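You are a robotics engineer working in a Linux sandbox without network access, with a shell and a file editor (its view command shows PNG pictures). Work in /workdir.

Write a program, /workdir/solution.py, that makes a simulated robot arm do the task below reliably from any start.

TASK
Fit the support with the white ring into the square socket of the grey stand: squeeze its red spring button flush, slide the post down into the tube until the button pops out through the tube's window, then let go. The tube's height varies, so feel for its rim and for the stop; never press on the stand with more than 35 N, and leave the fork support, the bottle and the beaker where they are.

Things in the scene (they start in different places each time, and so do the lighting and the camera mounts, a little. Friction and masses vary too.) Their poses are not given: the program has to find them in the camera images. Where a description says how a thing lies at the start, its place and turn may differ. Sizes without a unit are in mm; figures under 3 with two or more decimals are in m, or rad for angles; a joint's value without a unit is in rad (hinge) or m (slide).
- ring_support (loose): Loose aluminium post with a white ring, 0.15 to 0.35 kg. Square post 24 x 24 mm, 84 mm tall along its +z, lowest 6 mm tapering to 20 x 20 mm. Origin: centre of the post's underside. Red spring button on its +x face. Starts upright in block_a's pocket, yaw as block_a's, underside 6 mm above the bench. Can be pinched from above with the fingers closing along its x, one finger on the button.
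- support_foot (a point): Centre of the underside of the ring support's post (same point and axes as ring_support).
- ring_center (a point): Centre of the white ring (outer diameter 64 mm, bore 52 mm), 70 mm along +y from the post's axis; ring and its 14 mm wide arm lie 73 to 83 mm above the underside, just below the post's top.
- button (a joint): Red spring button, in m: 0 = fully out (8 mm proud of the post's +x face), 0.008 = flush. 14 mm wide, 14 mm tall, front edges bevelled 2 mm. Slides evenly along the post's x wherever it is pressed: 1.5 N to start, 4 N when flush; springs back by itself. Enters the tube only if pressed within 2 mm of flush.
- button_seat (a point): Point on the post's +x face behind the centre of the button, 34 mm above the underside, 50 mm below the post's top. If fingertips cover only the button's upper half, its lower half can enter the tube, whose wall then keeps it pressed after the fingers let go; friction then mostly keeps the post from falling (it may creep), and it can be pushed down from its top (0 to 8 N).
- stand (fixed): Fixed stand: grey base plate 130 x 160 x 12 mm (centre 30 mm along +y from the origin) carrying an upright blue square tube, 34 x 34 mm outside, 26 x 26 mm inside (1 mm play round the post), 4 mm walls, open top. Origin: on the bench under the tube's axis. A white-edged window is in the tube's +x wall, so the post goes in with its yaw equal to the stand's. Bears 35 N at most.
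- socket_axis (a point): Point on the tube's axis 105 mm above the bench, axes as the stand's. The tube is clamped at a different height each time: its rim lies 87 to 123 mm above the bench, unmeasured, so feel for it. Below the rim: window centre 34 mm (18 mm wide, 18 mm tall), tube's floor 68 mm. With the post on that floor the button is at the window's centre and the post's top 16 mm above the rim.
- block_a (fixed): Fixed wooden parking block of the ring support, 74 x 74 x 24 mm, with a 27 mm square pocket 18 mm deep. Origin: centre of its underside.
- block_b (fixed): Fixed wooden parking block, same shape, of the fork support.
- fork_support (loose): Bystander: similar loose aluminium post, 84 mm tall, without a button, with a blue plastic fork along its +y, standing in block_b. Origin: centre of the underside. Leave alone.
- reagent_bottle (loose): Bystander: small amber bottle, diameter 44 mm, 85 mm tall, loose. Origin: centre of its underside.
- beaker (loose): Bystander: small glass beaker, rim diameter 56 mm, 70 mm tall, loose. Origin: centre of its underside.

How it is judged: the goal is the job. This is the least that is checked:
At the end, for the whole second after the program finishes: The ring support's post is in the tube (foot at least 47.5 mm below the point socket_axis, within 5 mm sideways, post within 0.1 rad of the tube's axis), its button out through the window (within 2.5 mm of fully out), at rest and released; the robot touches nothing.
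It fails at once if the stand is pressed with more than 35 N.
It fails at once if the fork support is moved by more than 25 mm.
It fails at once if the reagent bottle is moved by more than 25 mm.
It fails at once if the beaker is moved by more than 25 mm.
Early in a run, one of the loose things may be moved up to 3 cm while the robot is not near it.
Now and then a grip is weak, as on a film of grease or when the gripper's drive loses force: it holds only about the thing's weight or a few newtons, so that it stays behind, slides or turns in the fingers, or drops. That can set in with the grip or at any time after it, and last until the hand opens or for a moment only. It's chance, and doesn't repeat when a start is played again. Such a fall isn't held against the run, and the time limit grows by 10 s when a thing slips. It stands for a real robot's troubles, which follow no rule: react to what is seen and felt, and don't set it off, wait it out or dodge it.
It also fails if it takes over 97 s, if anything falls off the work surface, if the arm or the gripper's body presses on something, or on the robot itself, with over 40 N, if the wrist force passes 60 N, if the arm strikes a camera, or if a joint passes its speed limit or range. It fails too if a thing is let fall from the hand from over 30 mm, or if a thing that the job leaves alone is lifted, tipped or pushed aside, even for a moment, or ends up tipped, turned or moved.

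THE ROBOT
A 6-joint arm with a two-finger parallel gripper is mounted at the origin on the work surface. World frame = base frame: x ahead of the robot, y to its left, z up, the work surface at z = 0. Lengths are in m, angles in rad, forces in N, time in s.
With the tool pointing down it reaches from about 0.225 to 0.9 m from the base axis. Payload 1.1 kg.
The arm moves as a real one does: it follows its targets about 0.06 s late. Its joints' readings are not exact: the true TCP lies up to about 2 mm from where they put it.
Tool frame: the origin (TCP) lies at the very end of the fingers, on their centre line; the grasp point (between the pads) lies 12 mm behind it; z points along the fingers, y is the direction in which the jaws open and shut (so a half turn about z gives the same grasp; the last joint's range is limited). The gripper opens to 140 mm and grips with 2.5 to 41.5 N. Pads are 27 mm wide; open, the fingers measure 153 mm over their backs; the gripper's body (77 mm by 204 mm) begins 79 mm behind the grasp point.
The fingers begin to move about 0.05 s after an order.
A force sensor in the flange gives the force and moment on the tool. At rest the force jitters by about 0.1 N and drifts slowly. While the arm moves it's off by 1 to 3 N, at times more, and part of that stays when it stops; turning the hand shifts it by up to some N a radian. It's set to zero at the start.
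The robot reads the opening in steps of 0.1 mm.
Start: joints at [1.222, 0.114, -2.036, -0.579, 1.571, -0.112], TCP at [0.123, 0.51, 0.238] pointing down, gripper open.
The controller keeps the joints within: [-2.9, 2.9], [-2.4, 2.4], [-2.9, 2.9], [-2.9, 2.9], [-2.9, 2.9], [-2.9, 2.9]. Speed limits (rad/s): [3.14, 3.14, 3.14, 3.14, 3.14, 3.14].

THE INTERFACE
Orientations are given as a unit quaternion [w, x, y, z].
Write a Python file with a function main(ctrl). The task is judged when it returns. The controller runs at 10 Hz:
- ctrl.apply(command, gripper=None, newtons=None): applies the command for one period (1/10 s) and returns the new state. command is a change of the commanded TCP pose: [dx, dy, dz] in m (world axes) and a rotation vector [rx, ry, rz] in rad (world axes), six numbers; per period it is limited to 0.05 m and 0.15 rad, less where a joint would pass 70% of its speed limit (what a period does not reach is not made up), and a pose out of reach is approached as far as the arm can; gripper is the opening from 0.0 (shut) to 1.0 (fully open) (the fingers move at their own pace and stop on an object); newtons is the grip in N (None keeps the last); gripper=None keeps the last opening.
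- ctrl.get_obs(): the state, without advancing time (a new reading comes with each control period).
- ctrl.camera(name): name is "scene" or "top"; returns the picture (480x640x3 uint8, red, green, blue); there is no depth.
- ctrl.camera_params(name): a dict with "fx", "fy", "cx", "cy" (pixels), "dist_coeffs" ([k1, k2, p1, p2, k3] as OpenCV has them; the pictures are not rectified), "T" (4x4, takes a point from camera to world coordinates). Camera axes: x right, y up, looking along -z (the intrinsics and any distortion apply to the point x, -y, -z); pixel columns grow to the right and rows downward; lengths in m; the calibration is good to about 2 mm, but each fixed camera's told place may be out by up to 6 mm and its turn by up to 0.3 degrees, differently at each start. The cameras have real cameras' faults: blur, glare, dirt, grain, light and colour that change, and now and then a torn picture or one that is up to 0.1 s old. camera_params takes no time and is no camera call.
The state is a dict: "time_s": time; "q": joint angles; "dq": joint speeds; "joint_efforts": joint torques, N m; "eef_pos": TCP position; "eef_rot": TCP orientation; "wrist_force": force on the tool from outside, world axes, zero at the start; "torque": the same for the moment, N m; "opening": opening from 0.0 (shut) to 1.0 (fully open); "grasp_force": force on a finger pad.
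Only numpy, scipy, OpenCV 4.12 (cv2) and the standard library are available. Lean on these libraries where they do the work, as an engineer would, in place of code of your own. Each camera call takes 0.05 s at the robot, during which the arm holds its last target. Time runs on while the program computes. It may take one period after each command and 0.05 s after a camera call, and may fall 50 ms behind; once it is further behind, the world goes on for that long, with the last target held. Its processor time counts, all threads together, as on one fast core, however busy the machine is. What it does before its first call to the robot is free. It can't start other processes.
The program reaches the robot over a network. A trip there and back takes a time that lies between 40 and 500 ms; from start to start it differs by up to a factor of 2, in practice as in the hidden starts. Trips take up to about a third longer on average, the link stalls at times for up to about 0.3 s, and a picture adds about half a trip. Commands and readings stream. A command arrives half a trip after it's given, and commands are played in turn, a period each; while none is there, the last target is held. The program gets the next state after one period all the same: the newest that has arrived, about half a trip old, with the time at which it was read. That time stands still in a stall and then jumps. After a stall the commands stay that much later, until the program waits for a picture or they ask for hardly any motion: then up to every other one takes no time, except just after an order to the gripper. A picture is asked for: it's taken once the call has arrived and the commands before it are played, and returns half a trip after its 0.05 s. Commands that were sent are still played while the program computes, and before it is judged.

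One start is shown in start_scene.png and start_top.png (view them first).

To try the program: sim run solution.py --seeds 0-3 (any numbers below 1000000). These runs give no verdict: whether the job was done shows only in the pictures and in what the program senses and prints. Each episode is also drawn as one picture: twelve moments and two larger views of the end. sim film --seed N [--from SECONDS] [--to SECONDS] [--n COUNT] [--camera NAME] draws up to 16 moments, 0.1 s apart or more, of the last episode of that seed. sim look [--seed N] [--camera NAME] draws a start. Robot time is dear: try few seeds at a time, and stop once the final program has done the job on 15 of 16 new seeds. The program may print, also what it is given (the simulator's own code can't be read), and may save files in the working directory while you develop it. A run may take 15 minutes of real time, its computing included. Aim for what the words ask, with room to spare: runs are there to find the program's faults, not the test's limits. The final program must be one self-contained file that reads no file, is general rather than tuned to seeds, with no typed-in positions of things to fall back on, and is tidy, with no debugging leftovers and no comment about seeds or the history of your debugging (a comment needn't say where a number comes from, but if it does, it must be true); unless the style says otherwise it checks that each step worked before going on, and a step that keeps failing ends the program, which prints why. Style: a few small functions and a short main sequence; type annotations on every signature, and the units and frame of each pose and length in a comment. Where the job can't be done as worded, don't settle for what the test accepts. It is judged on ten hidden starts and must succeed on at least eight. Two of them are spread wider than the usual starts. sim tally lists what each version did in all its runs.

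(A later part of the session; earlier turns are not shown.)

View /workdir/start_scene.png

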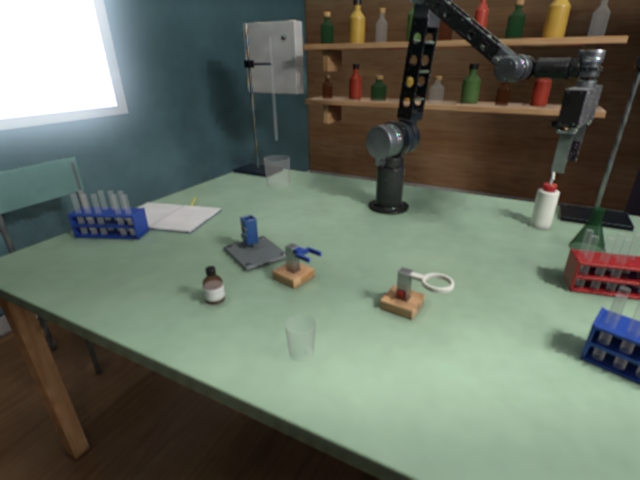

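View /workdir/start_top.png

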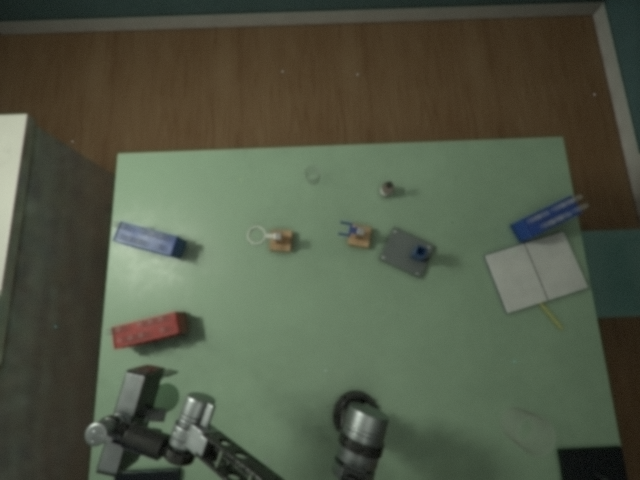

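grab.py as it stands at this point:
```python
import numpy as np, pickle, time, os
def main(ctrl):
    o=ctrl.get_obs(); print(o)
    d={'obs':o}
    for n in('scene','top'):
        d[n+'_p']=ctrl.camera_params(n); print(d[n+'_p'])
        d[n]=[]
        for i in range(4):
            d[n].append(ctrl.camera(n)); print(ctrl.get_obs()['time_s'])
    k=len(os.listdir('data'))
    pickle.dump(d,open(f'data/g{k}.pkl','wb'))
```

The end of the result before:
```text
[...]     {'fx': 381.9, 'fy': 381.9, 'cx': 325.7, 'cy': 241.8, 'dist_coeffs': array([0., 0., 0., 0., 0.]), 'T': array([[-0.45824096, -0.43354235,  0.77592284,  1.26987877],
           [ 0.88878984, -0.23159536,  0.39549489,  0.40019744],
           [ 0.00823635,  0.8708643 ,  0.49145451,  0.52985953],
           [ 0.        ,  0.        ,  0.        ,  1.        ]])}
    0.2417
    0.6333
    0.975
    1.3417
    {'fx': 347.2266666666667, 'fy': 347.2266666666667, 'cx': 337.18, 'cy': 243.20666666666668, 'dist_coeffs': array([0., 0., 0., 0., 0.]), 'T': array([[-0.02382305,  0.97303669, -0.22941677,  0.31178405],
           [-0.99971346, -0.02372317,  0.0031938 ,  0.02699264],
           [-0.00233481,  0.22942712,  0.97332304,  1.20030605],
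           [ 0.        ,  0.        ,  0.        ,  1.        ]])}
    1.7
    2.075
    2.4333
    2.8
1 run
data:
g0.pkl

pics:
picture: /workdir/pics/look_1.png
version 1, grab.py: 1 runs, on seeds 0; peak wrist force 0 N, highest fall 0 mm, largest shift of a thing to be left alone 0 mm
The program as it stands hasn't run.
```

```bash
cd /workdir; sim run grab.py --seeds 1-7 | grep -v "^     " | cut -c1-200 | grep -v "^    {'time"; cat > v.py <<'E'
import pickle,numpy as np,cv2
rows=[]
for k in range(8):
    d=pickle.load(open(f'data/g{k}.pkl','rb'))
    rows.append(np.hstack([d['scene'][0],d['top'][0]]))
    print(d['scene_p']['T'][:3,3],d['top_p']['T'][:3,3],d['top_p']['fx'],d['top_p']['dist_coeffs'])
cv2.imwrite('pics/a.png',np.vstack(rows[:4])[...,::-1]);cv2.imwrite('pics/b.png',np.vstack(rows[4:])[...,::-1])
E
python3 v.py
```

View /workdir/pics/a.png

View /workdir/pics/b.png

```text
seed 1: ran (4.15 s)
  peaks (forces smoothed over 0.04 s; joint_speed as a share of its limit): {'wrist_N': 0.03, 'joint_speed': 0.0}
  printed:
    {'fx': 381.9, 'fy': 381.9, 'cx': 325.7, 'cy': 241.8, 'dist_coeffs': array([0., 0., 0., 0., 0.]), 'T': array([[-0.42581532, -0.4222589 ,  0.80023667,  1.27267219],
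    0.2333
    0.625
    0.9667
    1.3333
    {'fx': 347.2266666666667, 'fy': 347.2266666666667, 'cx': 337.18, 'cy': 243.20666666666668, 'dist_coeffs': array([0., 0., 0., 0., 0.]), 'T': array([[-3.81734332e-02,  9.70793365e-01, -2.36860784e-0
    1.6833
    2.0167
    2.375
    2.7417
seed 2: ran (4.05 s)
  peaks (forces smoothed over 0.04 s; joint_speed as a share of its limit): {'wrist_N': 0.03, 'joint_speed': 0.0}
  printed:
    {'fx': 381.9, 'fy': 381.9, 'cx': 325.7, 'cy': 241.8, 'dist_coeffs': array([0., 0., 0., 0., 0.]), 'T': array([[-0.4615315 , -0.43373266,  0.77386346,  1.28918709],
    0.2333
    0.5583
    0.925
    1.2667
    {'fx': 347.2266666666667, 'fy': 347.2266666666667, 'cx': 337.18, 'cy': 243.20666666666668, 'dist_coeffs': array([0., 0., 0., 0., 0.]), 'T': array([[-0.09404068,  0.96806593, -0.23238913,  0.305707
    1.6333
    1.9833
    2.325
    2.6583
seed 3: ran (4.58 s)
  peaks (forces smoothed over 0.04 s; joint_speed as a share of its limit): {'wrist_N': 0.03, 'joint_speed': 0.0}
  printed:
    {'fx': 381.9, 'fy': 381.9, 'cx': 325.7, 'cy': 241.8, 'dist_coeffs': array([0., 0., 0., 0., 0.]), 'T': array([[-0.4511104 , -0.43474881,  0.7794183 ,  1.28841093],
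    0.2833
    0.7083
    1.1083
    1.5167
    {'fx': 347.2266666666667, 'fy': 347.2266666666667, 'cx': 337.18, 'cy': 243.20666666666668, 'dist_coeffs': array([0., 0., 0., 0., 0.]), 'T': array([[ 0.08880979,  0.97518857, -0.20278085,  0.318737
    1.925
    2.325
    2.7417
    3.1333
seed 4: ran (6.43 s)
  peaks (forces smoothed over 0.04 s; joint_speed as a share of its limit): {'wrist_N': 0.03, 'joint_speed': 0.0}
  printed:
    {'fx': 381.9, 'fy': 381.9, 'cx': 325.7, 'cy': 241.8, 'dist_coeffs': array([0., 0., 0., 0., 0.]), 'T': array([[-0.43832203, -0.4185323 ,  0.79542725,  1.28598226],
    0.425
    1.0583
    1.7583
    2.3583
    {'fx': 347.2266666666667, 'fy': 347.2266666666667, 'cx': 337.18, 'cy': 243.20666666666668, 'dist_coeffs': array([0., 0., 0., 0., 0.]), 'T': array([[ 0.08075962,  0.96811624, -0.2371262 ,  0.295334
    2.9667
    3.5583
    4.3583
    4.95
seed 5: ran (4.04 s)
  peaks (forces smoothed over 0.04 s; joint_speed as a share of its limit): {'wrist_N': 0.03, 'joint_speed': 0.0}
  printed:
    {'fx': 381.9, 'fy': 381.9, 'cx': 325.7, 'cy': 241.8, 'dist_coeffs': array([0., 0., 0., 0., 0.]), 'T': array([[-0.46829303, -0.41100534,  0.78216127,  1.27621044],
    0.225
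    0.575
    0.925
    1.2833
    {'fx': 347.2266666666667, 'fy': 347.2266666666667, 'cx': 337.18, 'cy': 243.20666666666668, 'dist_coeffs': array([0., 0., 0., 0., 0.]), 'T': array([[-0.09883033,  0.96916167, -0.22573929,  0.304231
    1.6167
    1.95
    2.3167
    2.6417
seed 6: ran (4.9 s)
  peaks (forces smoothed over 0.04 s; joint_speed as a share of its limit): {'wrist_N': 0.03, 'joint_speed': 0.0}
  printed:
    {'fx': 381.9, 'fy': 381.9, 'cx': 325.7, 'cy': 241.8, 'dist_coeffs': array([0., 0., 0., 0., 0.]), 'T': array([[-0.44167115, -0.43644732,  0.78386245,  1.27154126],
    0.3083
    0.725
    1.2917
    1.7083
    {'fx': 347.2266666666667, 'fy': 347.2266666666667, 'cx': 337.18, 'cy': 243.20666666666668, 'dist_coeffs': array([0., 0., 0., 0., 0.]), 'T': array([[ 2.39464249e-02,  9.76578711e-01, -2.13823734e-0
    2.1417
    2.5833
    3.0417
    3.4667
seed 7: ran (6.15 s)
  peaks (forces smoothed over 0.04 s; joint_speed as a share of its limit): {'wrist_N': 0.03, 'joint_speed': 0.0}
  printed:
    {'fx': 381.9, 'fy': 381.9, 'cx': 325.7, 'cy': 241.8, 'dist_coeffs': array([0., 0., 0., 0., 0.]), 'T': array([[-0.44800795, -0.42491324,  0.78659877,  1.26412775],
    0.3917
    1.0
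    1.6
    2.2583
    {'fx': 347.2266666666667, 'fy': 347.2266666666667, 'cx': 337.18, 'cy': 243.20666666666668, 'dist_coeffs': array([0., 0., 0., 0., 0.]), 'T': array([[ 0.10111428,  0.96505312, -0.24176099,  0.291074
    2.8
    3.425
    4.05
    4.65
7 run
[1.26987877 0.40019744 0.52985953] [0.31178405 0.02699264 1.20030605] 347.2266666666667 [0. 0. 0. 0. 0.]
[1.27267219 0.37878368 0.49148496] [0.29427803 0.03756518 1.22136545] 347.2266666666667 [0. 0. 0. 0. 0.]
[1.28841093 0.39091363 0.51690368] [0.31873715 0.03772224 1.22758519] 347.2266666666667 [0. 0. 0. 0. 0.]
[1.28918709 0.40635436 0.51562879] [0.30570743 0.05452049 1.22667485] 347.2266666666667 [0. 0. 0. 0. 0.]
[1.28598226 0.41599651 0.51654403] [0.2953341  0.02446228 1.22475432] 347.2266666666667 [0. 0. 0. 0. 0.]
[1.27154126 0.39439888 0.52240066] [0.33139794 0.02341048 1.21483606] 347.2266666666667 [0. 0. 0. 0. 0.]
[1.27621044 0.3879926  0.51573322] [0.30423132 0.04940828 1.21242717] 347.2266666666667 [0. 0. 0. 0. 0.]
[1.26412775 0.38301624 0.49082381] [0.29107432 0.0281381  1.2053817 ] 347.2266666666667 [0. 0. 0. 0. 0.]
```

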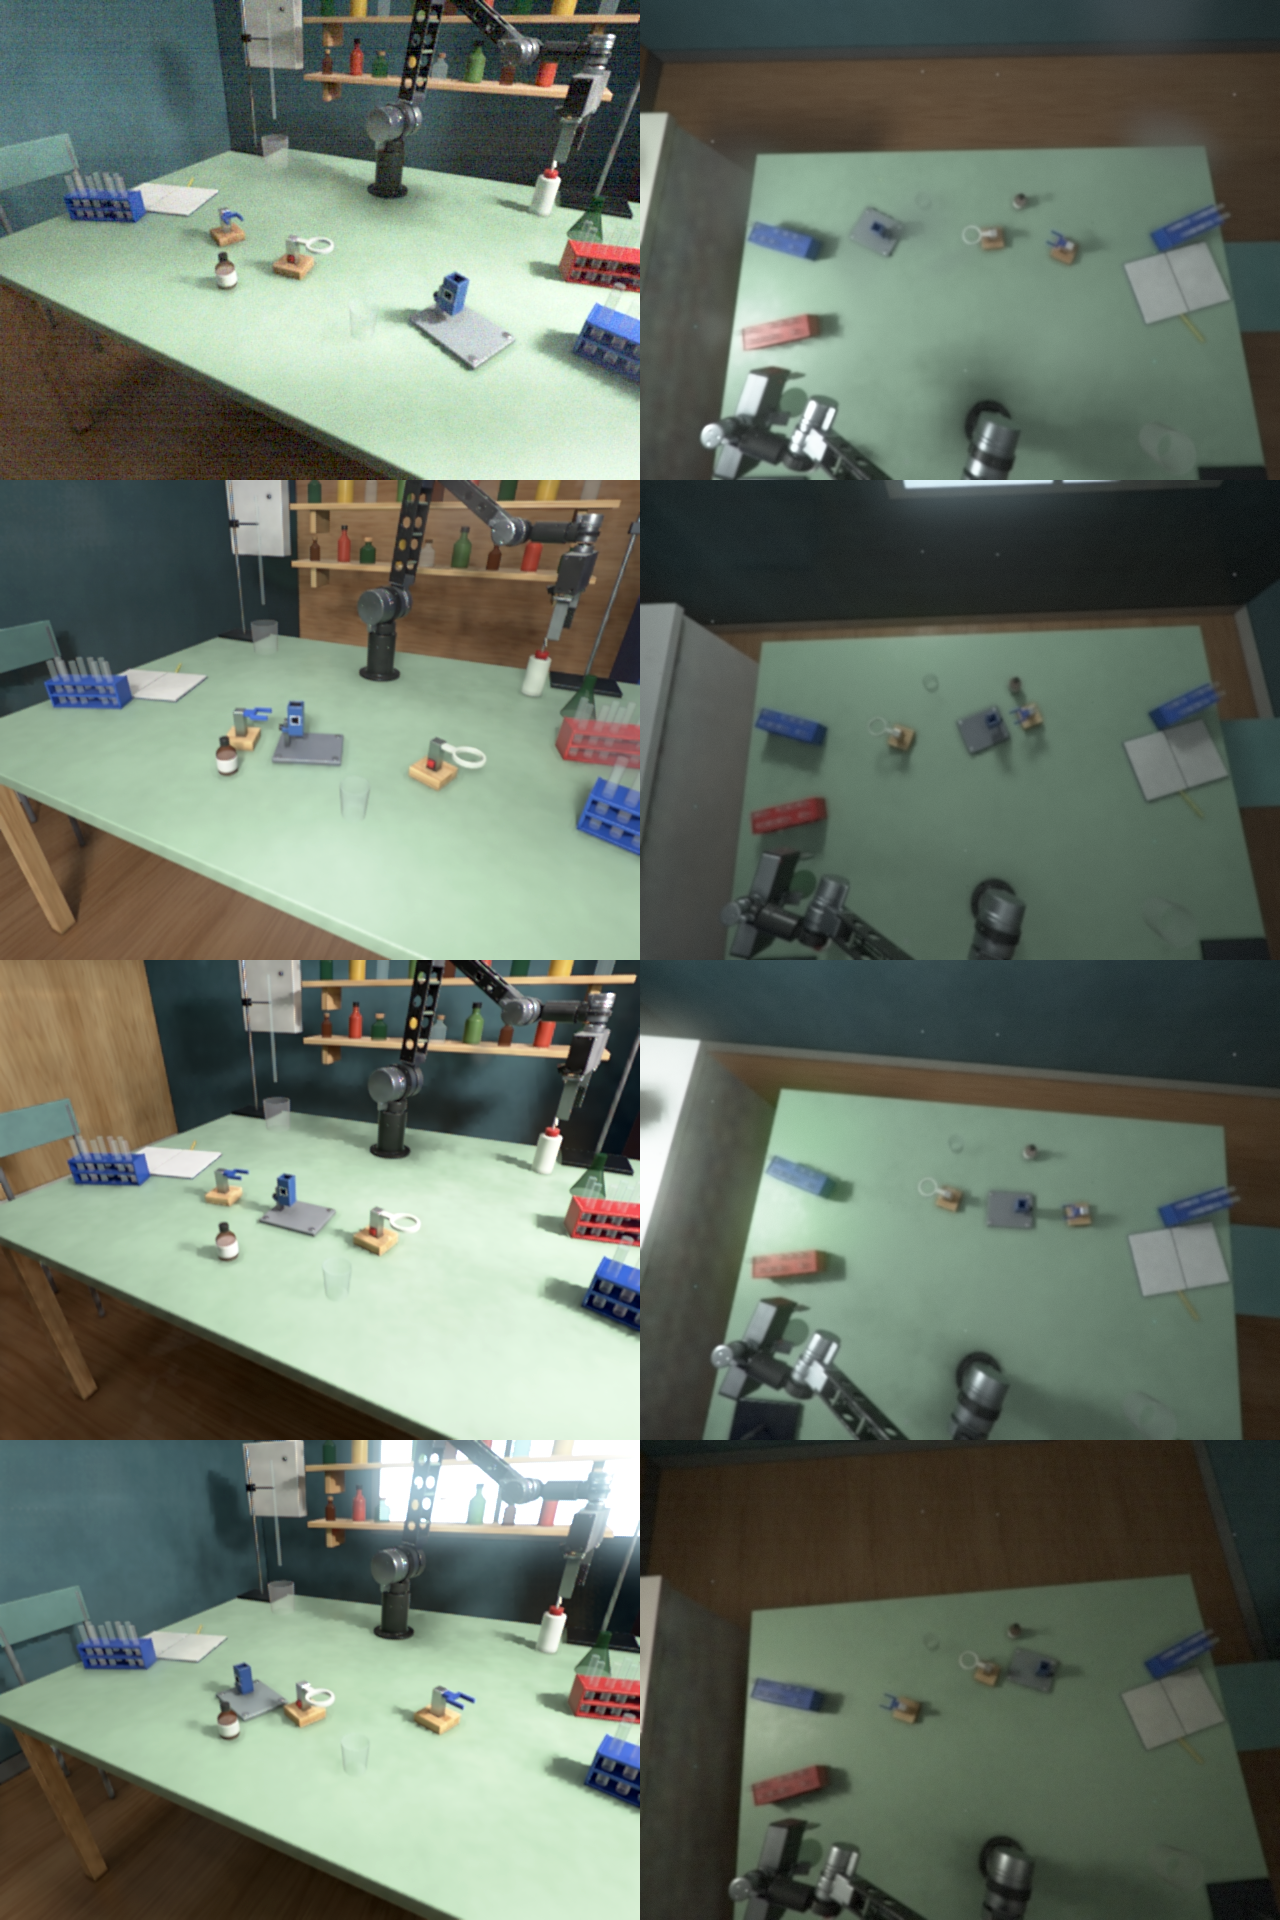

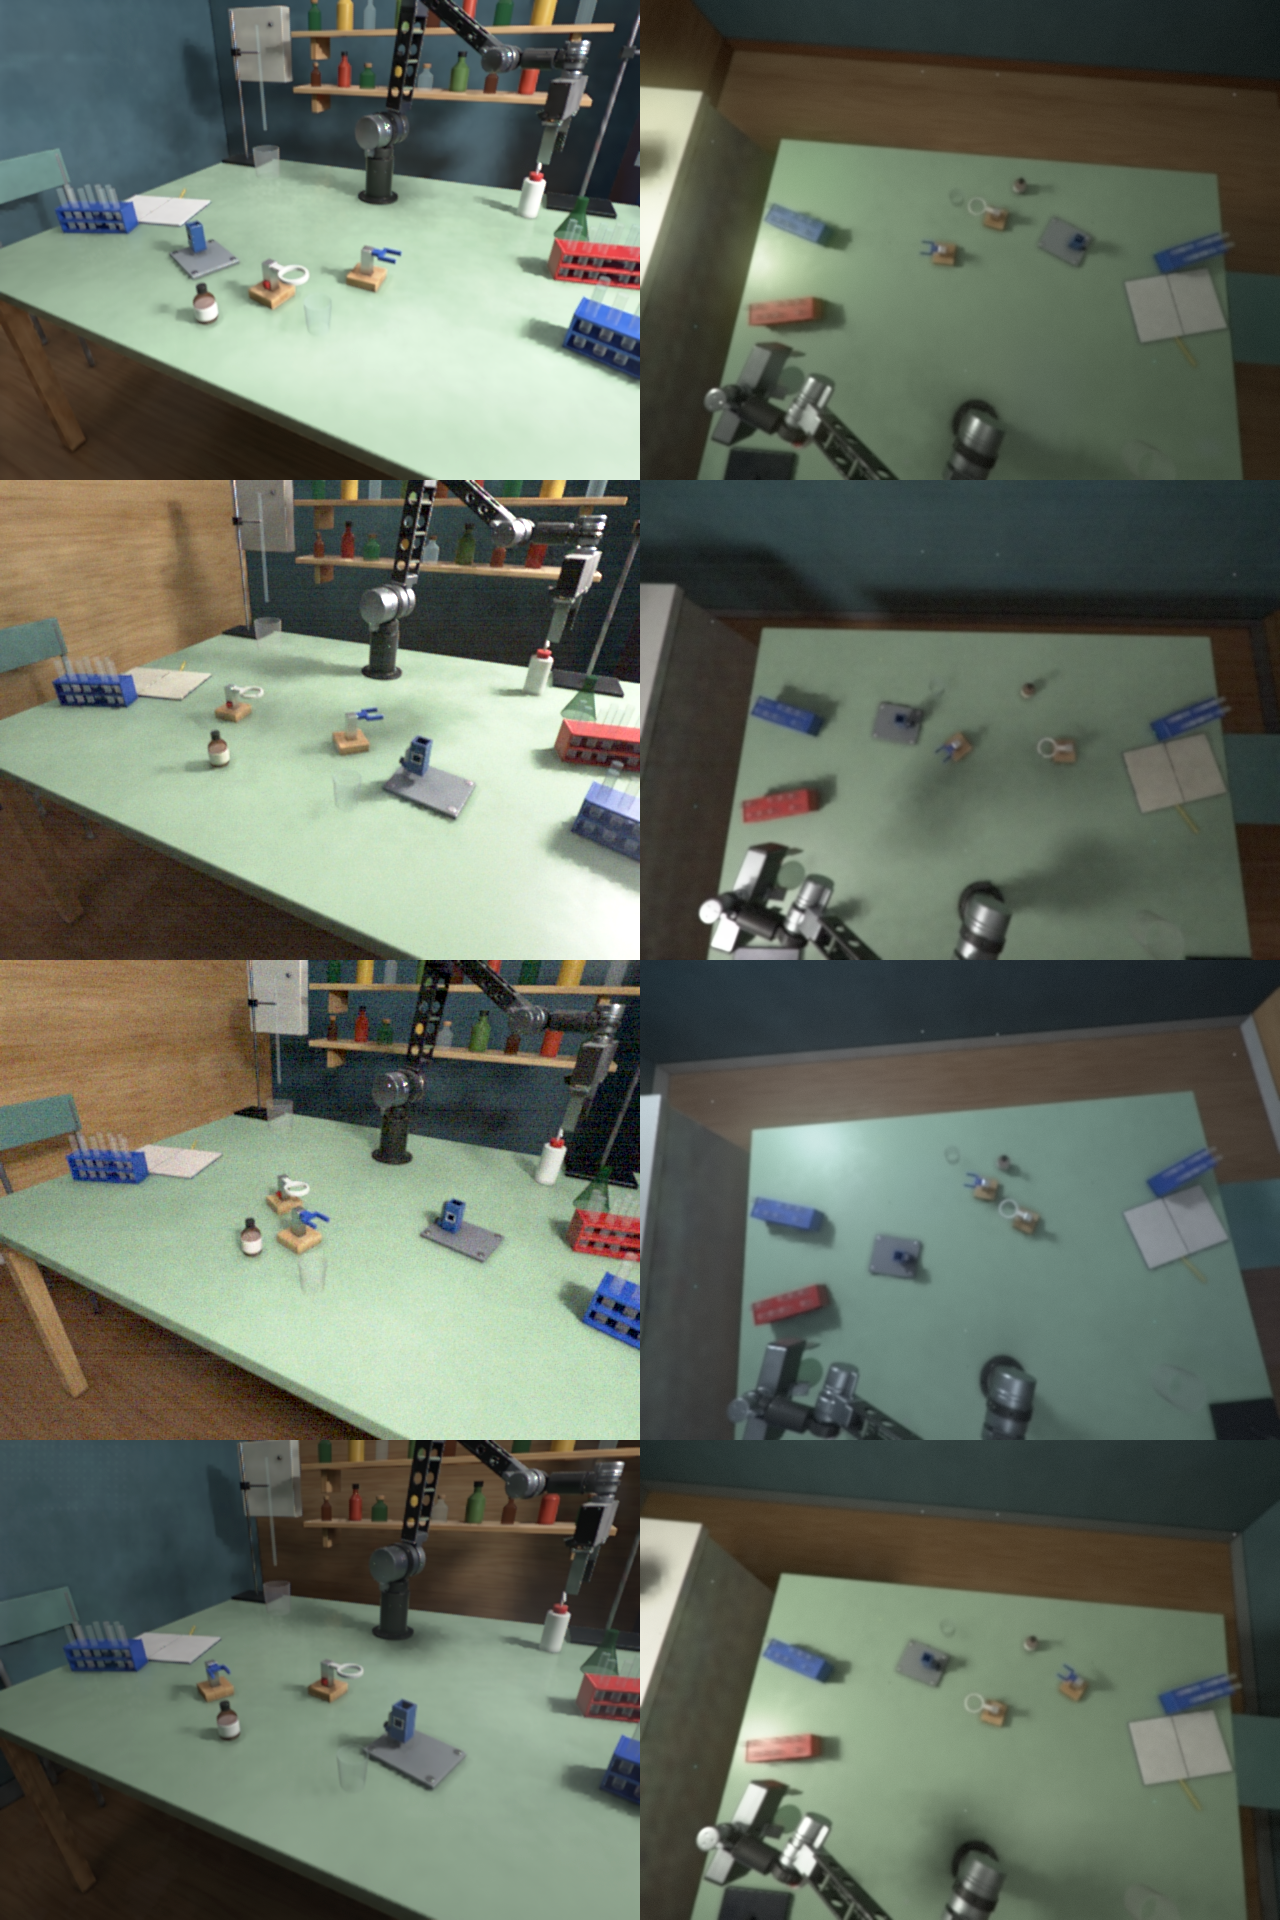

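```bash
cd /workdir; cat > v.py <<'E'
import pickle,numpy as np,cv2
def crop(k,n,c,r=45,s=5):
    d=pickle.load(open(f'data/g{k}.pkl','rb'))
    im=np.mean(d[n],0)
    im=im[c[1]-r:c[1]+r,c[0]-r*4//3:c[0]+r*4//3]
    im=im*230/np.percentile(im,99.5)
    return cv2.resize(im,None,fx=s,fy=s,interpolation=cv2.INTER_CUBIC).clip(0,255).astype('uint8')
a=[[crop(0,'scene',(460,315),54,4),crop(0,'top',(236,230),36,6),crop(0,'scene',(302,255),36,6)],
[crop(1,'scene',(305,255),54,4),crop(1,'top',(355,245),36,6),crop(1,'scene',(445,280),36,6)],
[crop(7,'scene',(412,300),54,4),crop(7,'top',(283,222),36,6),crop(7,'top',(345,268),36,6)],
[crop(4,'scene',(205,245),27,8),crop(4,'top',(426,240),36,6),crop(4,'top',(345,212),36,6)]]
cv2.imwrite('pics/a.png',np.vstack([np.hstack(r) for r in a])[...,::-1])
E
python3 v.py
```

View /workdir/pics/a.png

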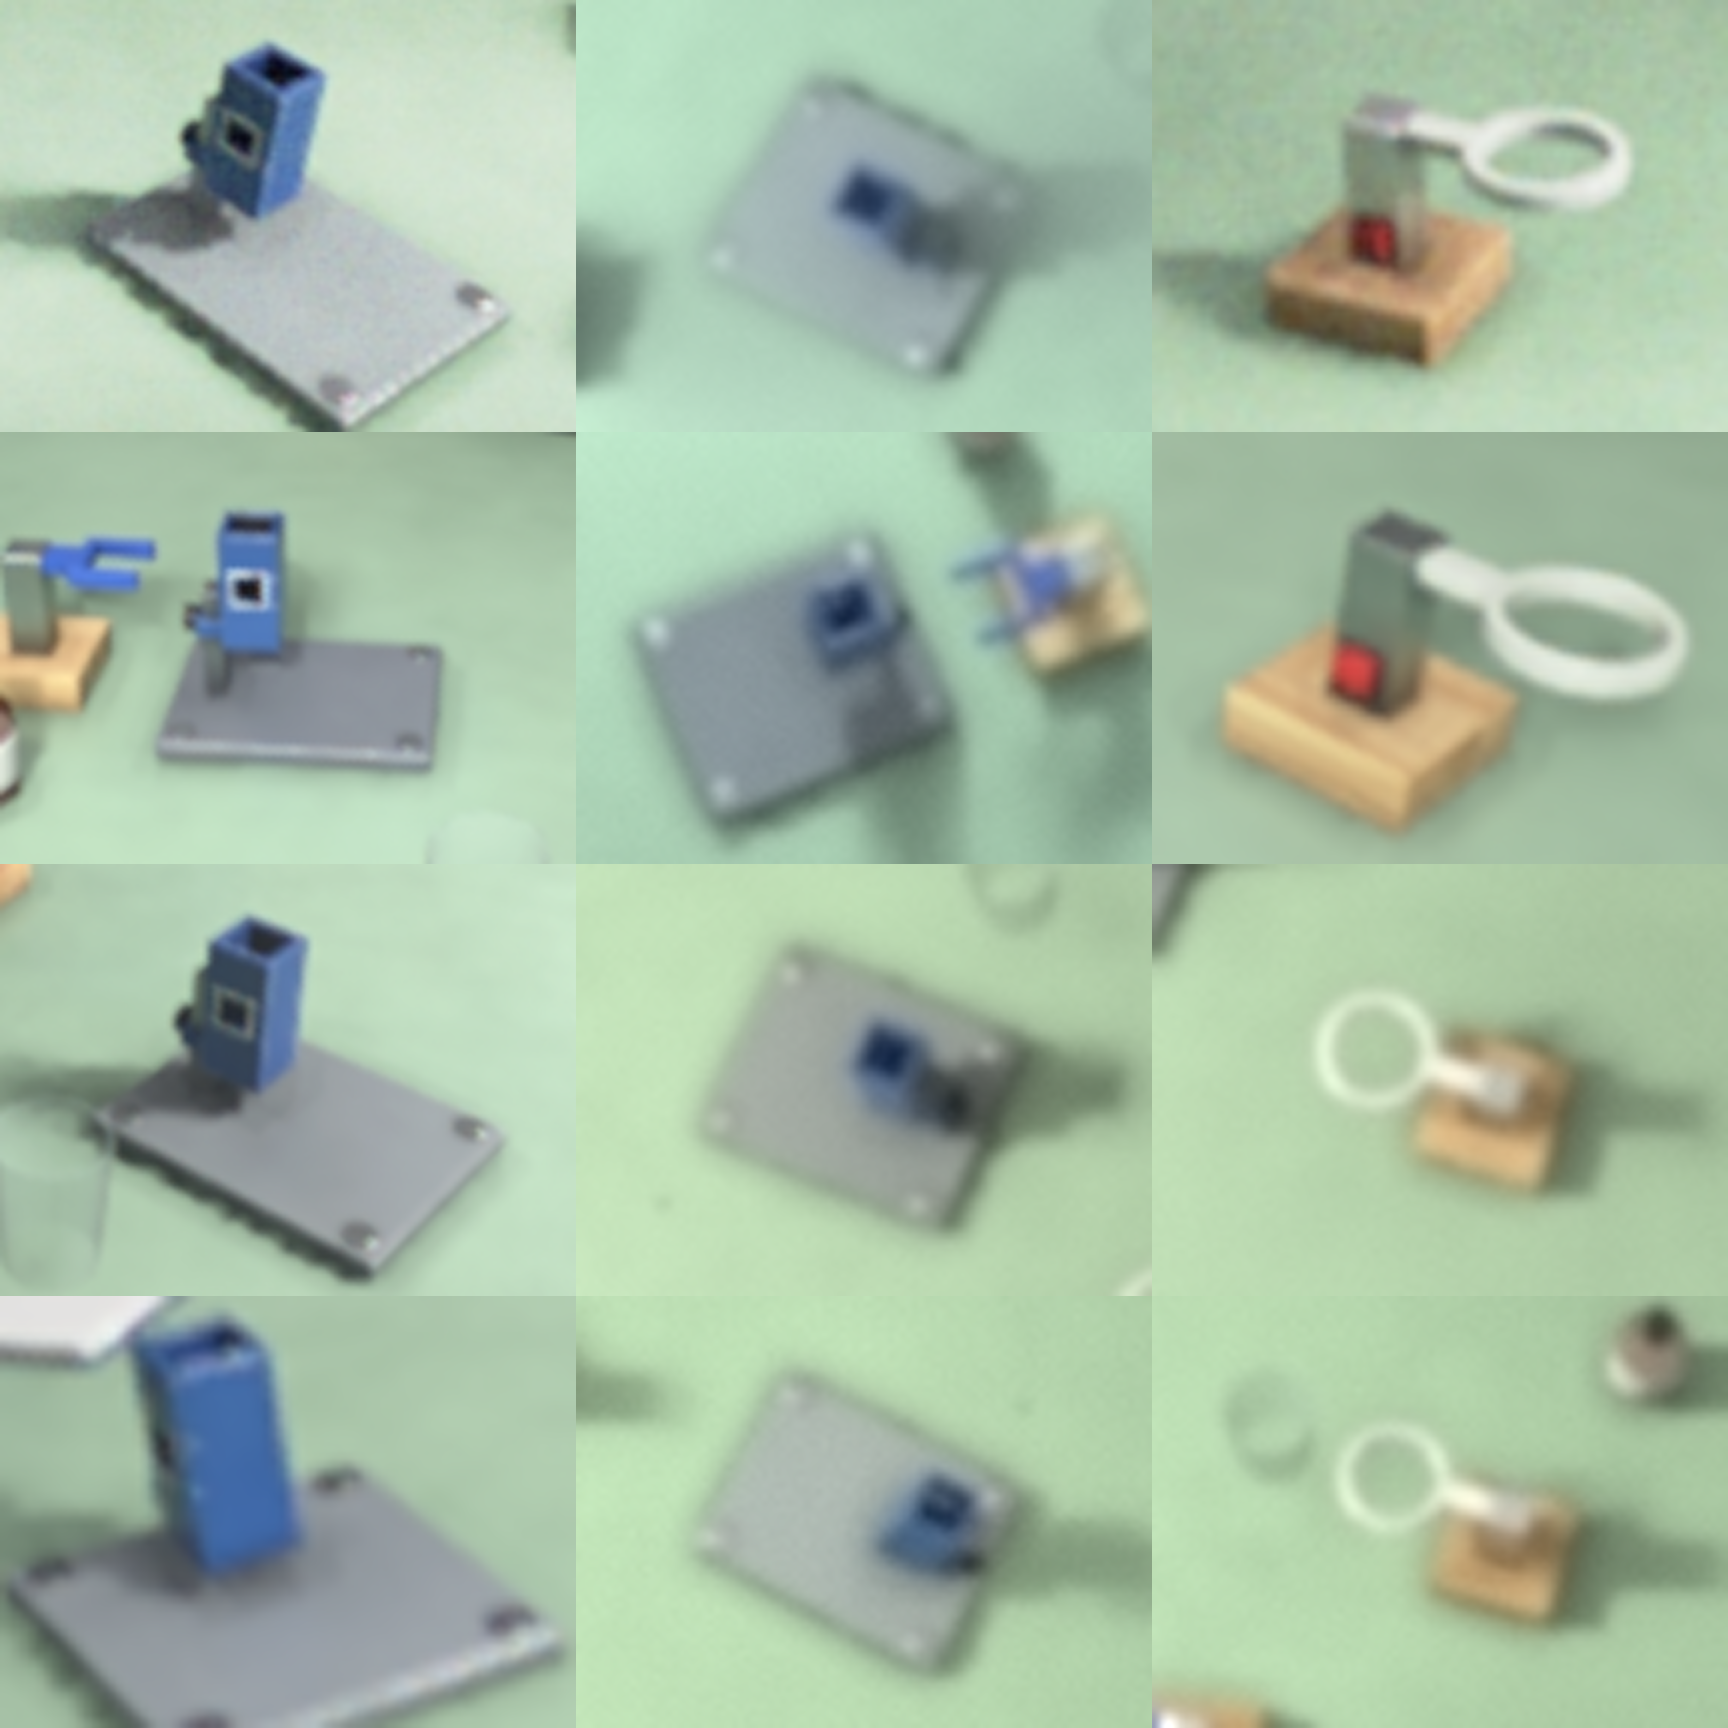

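```bash
cd /workdir; cat > vis.py <<'E'
from __future__ import annotations

from dataclasses import dataclass
from typing import Any, Callable

import cv2
import numpy as np
from scipy.optimize import least_squares
from scipy.spatial.transform import Rotation

Array = np.ndarray
Face = tuple[str, Array]  # (name of its shade, corners in m, anticlockwise from outside)
Part = list[Face]

# ---------------------------------------------------------------- shapes

def turn(yaw: float) -> Array:
    """Matrix of a turn by yaw (rad) about z."""
    c, s = np.cos(yaw), np.sin(yaw)
    return np.array([[c, -s, 0], [s, c, 0], [0, 0, 1]])


def box(name: str, lo: tuple, hi: tuple) -> Part:
    """Sides and top of the box between two corners (mm, the thing's frame)."""
    foot = [(lo[0], lo[1]), (hi[0], lo[1]), (hi[0], hi[1]), (lo[0], hi[1])]
    faces = [(f"{name}{i}", [(*a, lo[2]), (*b, lo[2]), (*b, hi[2]), (*a, hi[2])])
             for i, (a, b) in enumerate(zip(foot, foot[1:] + foot[:1]))]
    faces.append((name, [(*a, hi[2]) for a in foot]))
    return [(shade, np.array(corners) / 1000) for shade, corners in faces]


def ring(z: float) -> Part:
    """The white ring with its underside at height z (mm, the thing's frame)."""
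    def at(radius: float, i: int, up: float) -> tuple:
        return radius * np.cos(i * np.pi / 8), 70 + radius * np.sin(i * np.pi / 8), z + up
    faces = [(f"bore{i // 4}", [at(26, i + 1, 0), at(26, i, 0), at(26, i, 10), at(26, i + 1, 10)]) for i in range(16)]
    faces += [(f"hoop{i // 4}", [at(32, i, 0), at(32, i + 1, 0), at(32, i + 1, 10), at(32, i, 10)]) for i in range(16)]
    faces += [("arm", [at(32, i, 10), at(32, i + 1, 10), at(26, i + 1, 10), at(26, i, 10)]) for i in range(16)]
    return [(shade, np.array(corners) / 1000) for shade, corners in faces]


def stand_shape(rim: float) -> list[Part]:
    """The stand in its own frame, its rim at the given height (m)."""
    h = rim * 1000
    tube = box("tube", (-17, -17, h - 72), (17, 17, h))
    tube += box("mouth", (-13, -13, h), (13, 13, h))[4:]
    tube += box("frame", (17, -12, h - 46), (17, 12, h - 22))[1:2]
    tube += box("window", (17, -9, h - 43), (17, 9, h - 25))[1:2]
    return [box("plate", (-65, -50, 0), (65, 110, 12)), tube, box("column", (-6, -36, 12), (6, -24, 85))]


def support_shape(foot: float) -> list[Part]:
    z = foot * 1000
    return [box("block", (-37, -37, 0), (37, 37, 24)),
            box("post", (-12, -12, 24), (12, 12, z + 84)),
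            box("button", (12, -7, z + 27), (20, 7, z + 41)),
            box("arm", (-7, 12, z + 73), (7, 40, z + 83)), ring(z + 73)]

@dataclass
class View:
    image: Array
    K: Array
    T: Array

    def project(self, points: Array) -> Array:
        p = (points - self.T[:3, 3]) @ self.T[:3, :3] * (1, -1, -1) @ self.K.T
        return p[..., :2] / p[..., 2:]

def mkview(frames, p):
    K = np.array([[p["fx"], 0, p["cx"]], [0, p["fy"], p["cy"]], [0, 0, 1]])
    f = np.array(frames, np.float32)
    f *= f.mean((0,1,2)) / f.mean((1,2), keepdims=True)
    return View(cv2.undistort(np.median(f, 0), K, np.asarray(p["dist_coeffs"])), K, np.asarray(p["T"]))

CELL = 0.003
XS, YS = np.arange(0.15, 0.95, CELL), np.arange(-0.6, 0.6, CELL)

def plan(view: View, z: float) -> Array:
    """log colour relative to the bench on the plane z"""
    grid = np.stack(np.meshgrid(XS, YS, [z], indexing="ij"), -1)[:, :, 0]
    flat = cv2.remap(view.image, view.project(grid).astype(np.float32), None, cv2.INTER_LINEAR, borderMode=cv2.BORDER_REPLICATE)
    log = np.log(cv2.GaussianBlur(flat, (0, 0), 0.7) + 4)
    r, b = log[..., 0] - log[..., 1], log[..., 2] - log[..., 1]
    return np.dstack([r - np.median(r), b - np.median(b), log.mean(2)])

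def likeness(m, colour, spread):
    return np.exp(-0.5 * (((m[..., :2] - colour) / spread) ** 2).sum(2)).astype(np.float32)

def search(layers: list) -> tuple[Array, float]:
    """layers: (map, inside(x,y), around(x,y))"""
    span = np.arange(-48, 49) * CELL
    gx, gy = np.meshgrid(span, span, indexing="ij")
    best = (-np.inf, None)
    for yaw in np.arange(-np.pi, np.pi, np.pi / 24):
        x, y = 1000*(np.cos(yaw) * gx + np.sin(yaw) * gy), 1000*(np.cos(yaw) * gy - np.sin(yaw) * gx)
        score = 1.0
        for m, dist, edge in layers:
            d = dist(x, y)
            inside, around = d < 0, (d > 3) & (d < edge)
            score = score * np.maximum(cv2.filter2D(m, -1, (inside / inside.sum() - around / around.sum()).astype(np.float32)), 0)
        i, j = np.unravel_index(score.argmax(), score.shape)
        if score[i, j] > best[0]:
            best = score[i, j], np.array([XS[i], YS[j], yaw])
    return best[1], best[0]

def spot_stand(top):
    low, high = plan(top, 0.012), plan(top, 0.09)
    grey = np.clip(np.minimum(low[..., 1]/0.25, 1), 0, 1).astype(np.float32)
    blue = np.clip((high[..., 1] - high[..., 0]) / 0.6, 0, 1).astype(np.float32)
    return search([(grey, lambda x, y: np.maximum(abs(x) - 65, abs(y - 30) - 80), 18),
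                   (blue, lambda x, y: np.maximum(abs(x), abs(y)) - 19, 30)])

def spot_support(top):
    low, high = plan(top, 0.02), plan(top, 0.086)
    wood = np.clip((low[..., 0] - low[..., 1]) / 0.5, 0, 1).astype(np.float32)
    white = high[..., 2] + high[...,0]*0.5 + high[...,1]*0.5
    white = np.clip(white - cv2.morphologyEx(white, cv2.MORPH_OPEN, np.ones((7, 7))), 0, 0.25) * 4
    return search([(wood, lambda x, y: np.maximum(abs(x), abs(y)) - 37, 15),
                   (white.astype(np.float32), lambda x, y: abs(np.hypot(x, y - 70) - 29) - 3.5, 10)])

FINE = 5

def draw(view: View, parts: list[Part], pose: Array, corner: Array, size: Array, names: list[str], blur: float) -> Array:
    R, origin = turn(pose[2]), np.array([pose[0], pose[1], 0])
    eye = (view.T[:3, 3] - origin) @ R
    canvas = np.zeros(size[::-1] * FINE, np.uint8)
    far_first = sorted(parts[1:], key=lambda p: -np.linalg.norm((np.mean([c for _, c in p], (0, 1)) - eye)[:2]))
    faces = [f for part in parts[:1] + far_first for f in part]
    c = np.array([f[1] for f in faces])
    facing = (np.cross(c[:, 2] - c[:, 0], c[:, 3] - c[:, 1]) * (eye - c[:, 0])).sum(1) > 0
    px = np.round(((view.project(c @ R.T + origin) - corner + 0.5) * FINE - 0.5) * 16).astype(np.int32)
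    for i in np.flatnonzero(facing):
        cv2.fillConvexPoly(canvas, px[i], names.index(faces[i][0]), cv2.LINE_8, 4)
    cell = (np.arange(canvas.shape[0])[:, None] // FINE * size[0] + np.arange(canvas.shape[1]) // FINE) * len(names)
    share = np.bincount((cell + canvas).ravel(), minlength=size.prod() * len(names)).astype(np.float32) / FINE**2
    return cv2.GaussianBlur(share.reshape(size[1], size[0], -1), (0, 0), blur)

def fit(view, shape, pose, free, dbg=None):
    """pose: x,y,yaw,h"""
    parts = shape(pose[3])
    names = ["bench"] + sorted({n for p in parts for n, _ in p})
    px = view.project(np.vstack([c for p in parts for _, c in p]) @ turn(pose[2]).T + (*pose[:2], 0))
    corner = np.maximum(px.min(0).astype(int) - 12, 0)
    size = np.minimum(px.max(0).astype(int) + 13, view.image.shape[1::-1]) - corner
    crop = view.image[corner[1]:corner[1] + size[1], corner[0]:corner[0] + size[0]]
    slope = np.dstack(np.meshgrid(np.linspace(-1, 1, size[0]), np.linspace(-1, 1, size[1])))
    p = np.append(pose, 1.0)
    steps = np.array([0.001, 0.001, 0.015, 0.001, 0.1])
    free = list(free) + [4]
    for smooth, rounds in ((3.0, 5), (1.5, 4), (0.5, 6)):
        img = cv2.GaussianBlur(crop, (0, 0), smooth)
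        def model(p):
            return draw(view, shape(p[3]), p, corner, size, names, np.hypot(p[4], smooth))
        for _ in range(rounds):
            share = model(p)
            near = cv2.dilate((share[..., 0] < 0.9).astype(np.uint8), np.ones((5, 5))) > 0
            A = np.dstack([share, slope * share[..., :1]])[near]
            seen = img[near]
            w = np.ones(len(seen))
            for _ in range(3):
                colours = np.linalg.solve(A.T * w @ A + 0.01*np.eye(A.shape[1]), A.T * w @ (seen - seen.mean(0)))
                pred = A @ colours + seen.mean(0)
                hue = pred / np.linalg.norm(pred, axis=1, keepdims=True)
                def damp(e): return e - 0.75 * hue * (e * hue).sum(1, keepdims=True)
                err = damp(seen - pred)
                size2 = (err**2).sum(1)
                w = 1 / (1 + size2 / (4 * np.median(size2)))
            J = []
            for k in free:
                d = np.eye(5)[k] * steps[k]
                g = (model(p + d) - model(p - d))[near] @ colours[:len(names)] / 2
                g -= A @ np.linalg.solve(A.T * w @ A + 0.01*np.eye(A.shape[1]), A.T * w @ g)
                J.append((damp(g) * np.sqrt(w)[:, None]).ravel())
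            delta = np.linalg.lstsq(np.array(J).T, (err * np.sqrt(w)[:, None]).ravel(), rcond=None)[0]
            p[free] += np.clip(1.3*delta, -5, 5) * steps[free]
            p[4] = np.clip(p[4], 0.5, 2.0)
    if dbg is not None:
        out = img.copy(); out[near] = pred
        dbg.append((crop, out))
    return p, np.sqrt(np.median(size2))/seen.mean()
E
cat > t1.py <<'E'
import pickle,time,sys,glob
from vis import *
np.set_printoptions(precision=4,suppress=True,linewidth=150)
cv2.setNumThreads(1)
rows=[]
for k in range(8):
    d=pickle.load(open(f'data/g{k}.pkl','rb'))
    top=mkview(d['top'][:3],d['top_p']);sc=mkview(d['scene'][:3],d['scene_p'])
    t=time.process_time()
    s,ss=spot_stand(top);u,us=spot_support(top)
    t1=time.process_time()
    dbg=[]
    a,ea=fit(top,stand_shape,np.append(s,.105),[0,1,2,3],dbg)
    b,eb=fit(sc,stand_shape,a[:4],[0,1,2,3],dbg)
    c,ec=fit(top,support_shape,np.append(u,.006),[0,1,2],dbg)
    e,ee=fit(sc,support_shape,c[:4],[0,1,2],dbg)
    print(k,s,ss,u,us,t1-t,time.process_time()-t1)
    print('  ',a,b,(b-a)[:4]*1000,round(ea,3),round(eb,3));print('  ',c,e,(e-c)[:3]*1000,round(ec,3),round(ee,3))
    rows.append(np.hstack([cv2.resize(i*220/np.percentile(p[0],99),(220,220),interpolation=cv2.INTER_CUBIC) for p in dbg for i in p]))
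cv2.imwrite('pics/a.png',np.vstack(rows)[...,::-1].clip(0,255).astype('uint8'))
E
OMP_NUM_THREADS=1 OPENBLAS_NUM_THREADS=1 python3 t1.py
```

View /workdir/pics/a.png

```text
0 [ 0.633   0.354  -0.5236] 0.21636899 [ 0.606 -0.03  -0.   ] 0.17178355 4.207402548 3.4317044670000003
   [ 0.6327  0.3516 -0.4642  0.1112  2.    ] [ 0.6188  0.3494 -0.4895  0.1126  1.6016] [-13.9252  -2.2043 -25.2888   1.3883] 0.016 0.029
   [ 0.608  -0.0296  0.0709  0.006   1.9888] [ 0.5956 -0.0341  0.0911  0.006   1.4545] [-12.4645  -4.5062  20.25  ] 0.016 0.033
1 [ 0.579  -0.012   0.3927] 0.3355173 [ 0.549   0.312  -0.3927] 0.10392085 4.118097370999999 2.691099395
   [ 0.5754 -0.0101  0.3641  0.1333  2.    ] [ 0.5941 -0.0125  0.3524  0.122   1.159 ] [ 18.7703  -2.4074 -11.7194 -11.3008] 0.017 0.021
   [ 0.5462  0.3092 -0.3928  0.006   2.    ] [ 0.5605  0.3028 -0.3611  0.006   1.2777] [14.3085 -6.3302 31.652 ] 0.018 0.023
2 [ 0.561 -0.096 -0.   ] 0.3357926 [ 0.579   0.156  -0.2618] 0.14448678 4.176306596000003 2.8704631579999997
   [ 0.5623 -0.0983  0.0329  0.1087  2.    ] [ 0.5635 -0.0919  0.0219  0.1114  1.0368] [  1.21    6.439 -11.038   2.675] 0.015 0.023
   [ 0.578   0.1507 -0.2263  0.006   2.    ] [ 0.5837  0.1579 -0.2365  0.006   1.6186] [  5.7808   7.1964 -10.1903] 0.019 0.028
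3 [ 0.609  -0.204  -0.5236] 0.32236418 [ 0.63   -0.012  -0.5236] 0.21160582 4.08740306 2.408389801000002
   [ 0.6146 -0.2078 -0.417   0.0947  2.    ] [ 0.6168 -0.1969 -0.4509  0.0885  1.2267] [  2.1309  10.9069 -33.9601  -6.1821] 0.025 0.034
   [ 0.6298 -0.0158 -0.4608  0.006   2.    ] [ 0.6308 -0.0088 -0.4674  0.006   1.6478] [ 0.9979  7.0846 -6.6114] 0.024 0.034
4 [ 0.606  -0.294  -0.5236] 0.38048232 [ 0.681  -0.009  -0.3927] 0.20447369 4.3686986810000015 2.5992768209999966
   [ 0.6131 -0.2989 -0.4232  0.0951  2.    ] [ 0.6172 -0.3032 -0.4364  0.0932  1.1634] [  4.1306  -4.2757 -13.1966  -1.9354] 0.016 0.026
   [ 0.6892 -0.0146 -0.2527  0.006   1.9631] [ 0.6938 -0.0166 -0.1707  0.006   1.7951] [ 4.5859 -2.0016 81.9646] 0.02 0.034
5 [ 0.585   0.276  -0.1309] 0.3007934 [ 0.504 -0.279 -0.   ] 0.21198219 4.553547932000001 3.9304525020000014
   [ 0.587   0.2771 -0.1458  0.1016  2.    ] [ 0.5913  0.2777 -0.1702  0.1095  1.9775] [  4.2748   0.5833 -24.4074   7.8355] 0.021 0.034
   [ 0.5044 -0.2783  0.015   0.006   1.7599] [ 0.5119 -0.2775  0.0362  0.006   1.5465] [ 7.4961  0.7633 21.2486] 0.021 0.028
6 [ 0.417   0.294  -0.2618] 0.28190395 [ 0.504  -0.135  -0.5236] 0.20774586 4.488979819000001 3.3091535410000006
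   [ 0.4176  0.2972 -0.2505  0.0916  2.    ] [ 0.4195  0.2944 -0.2344  0.0885  1.0892] [ 1.9193 -2.7962 16.0394 -3.0645] 0.02 0.033
   [ 0.5032 -0.1363 -0.4378  0.006   2.    ] [ 0.5049 -0.1414 -0.4852  0.006   1.2464] [  1.6997  -5.1384 -47.4734] 0.029 0.033
7 [ 0.636   0.225  -0.2618] 0.33998707 [ 0.486  -0.015  -0.2618] 0.21295688 4.239291057000003 3.3910676329999987
   [ 0.6362  0.2233 -0.2853  0.1078  2.    ] [ 0.6369  0.2273 -0.3009  0.106   1.4056] [  0.6774   3.9898 -15.6533  -1.814 ] 0.016 0.024
   [ 0.4899 -0.0173 -0.1953  0.006   1.8128] [ 0.4882 -0.014  -0.1835  0.006   1.5727] [-1.7007  3.2559 11.7822] 0.021 0.033
```

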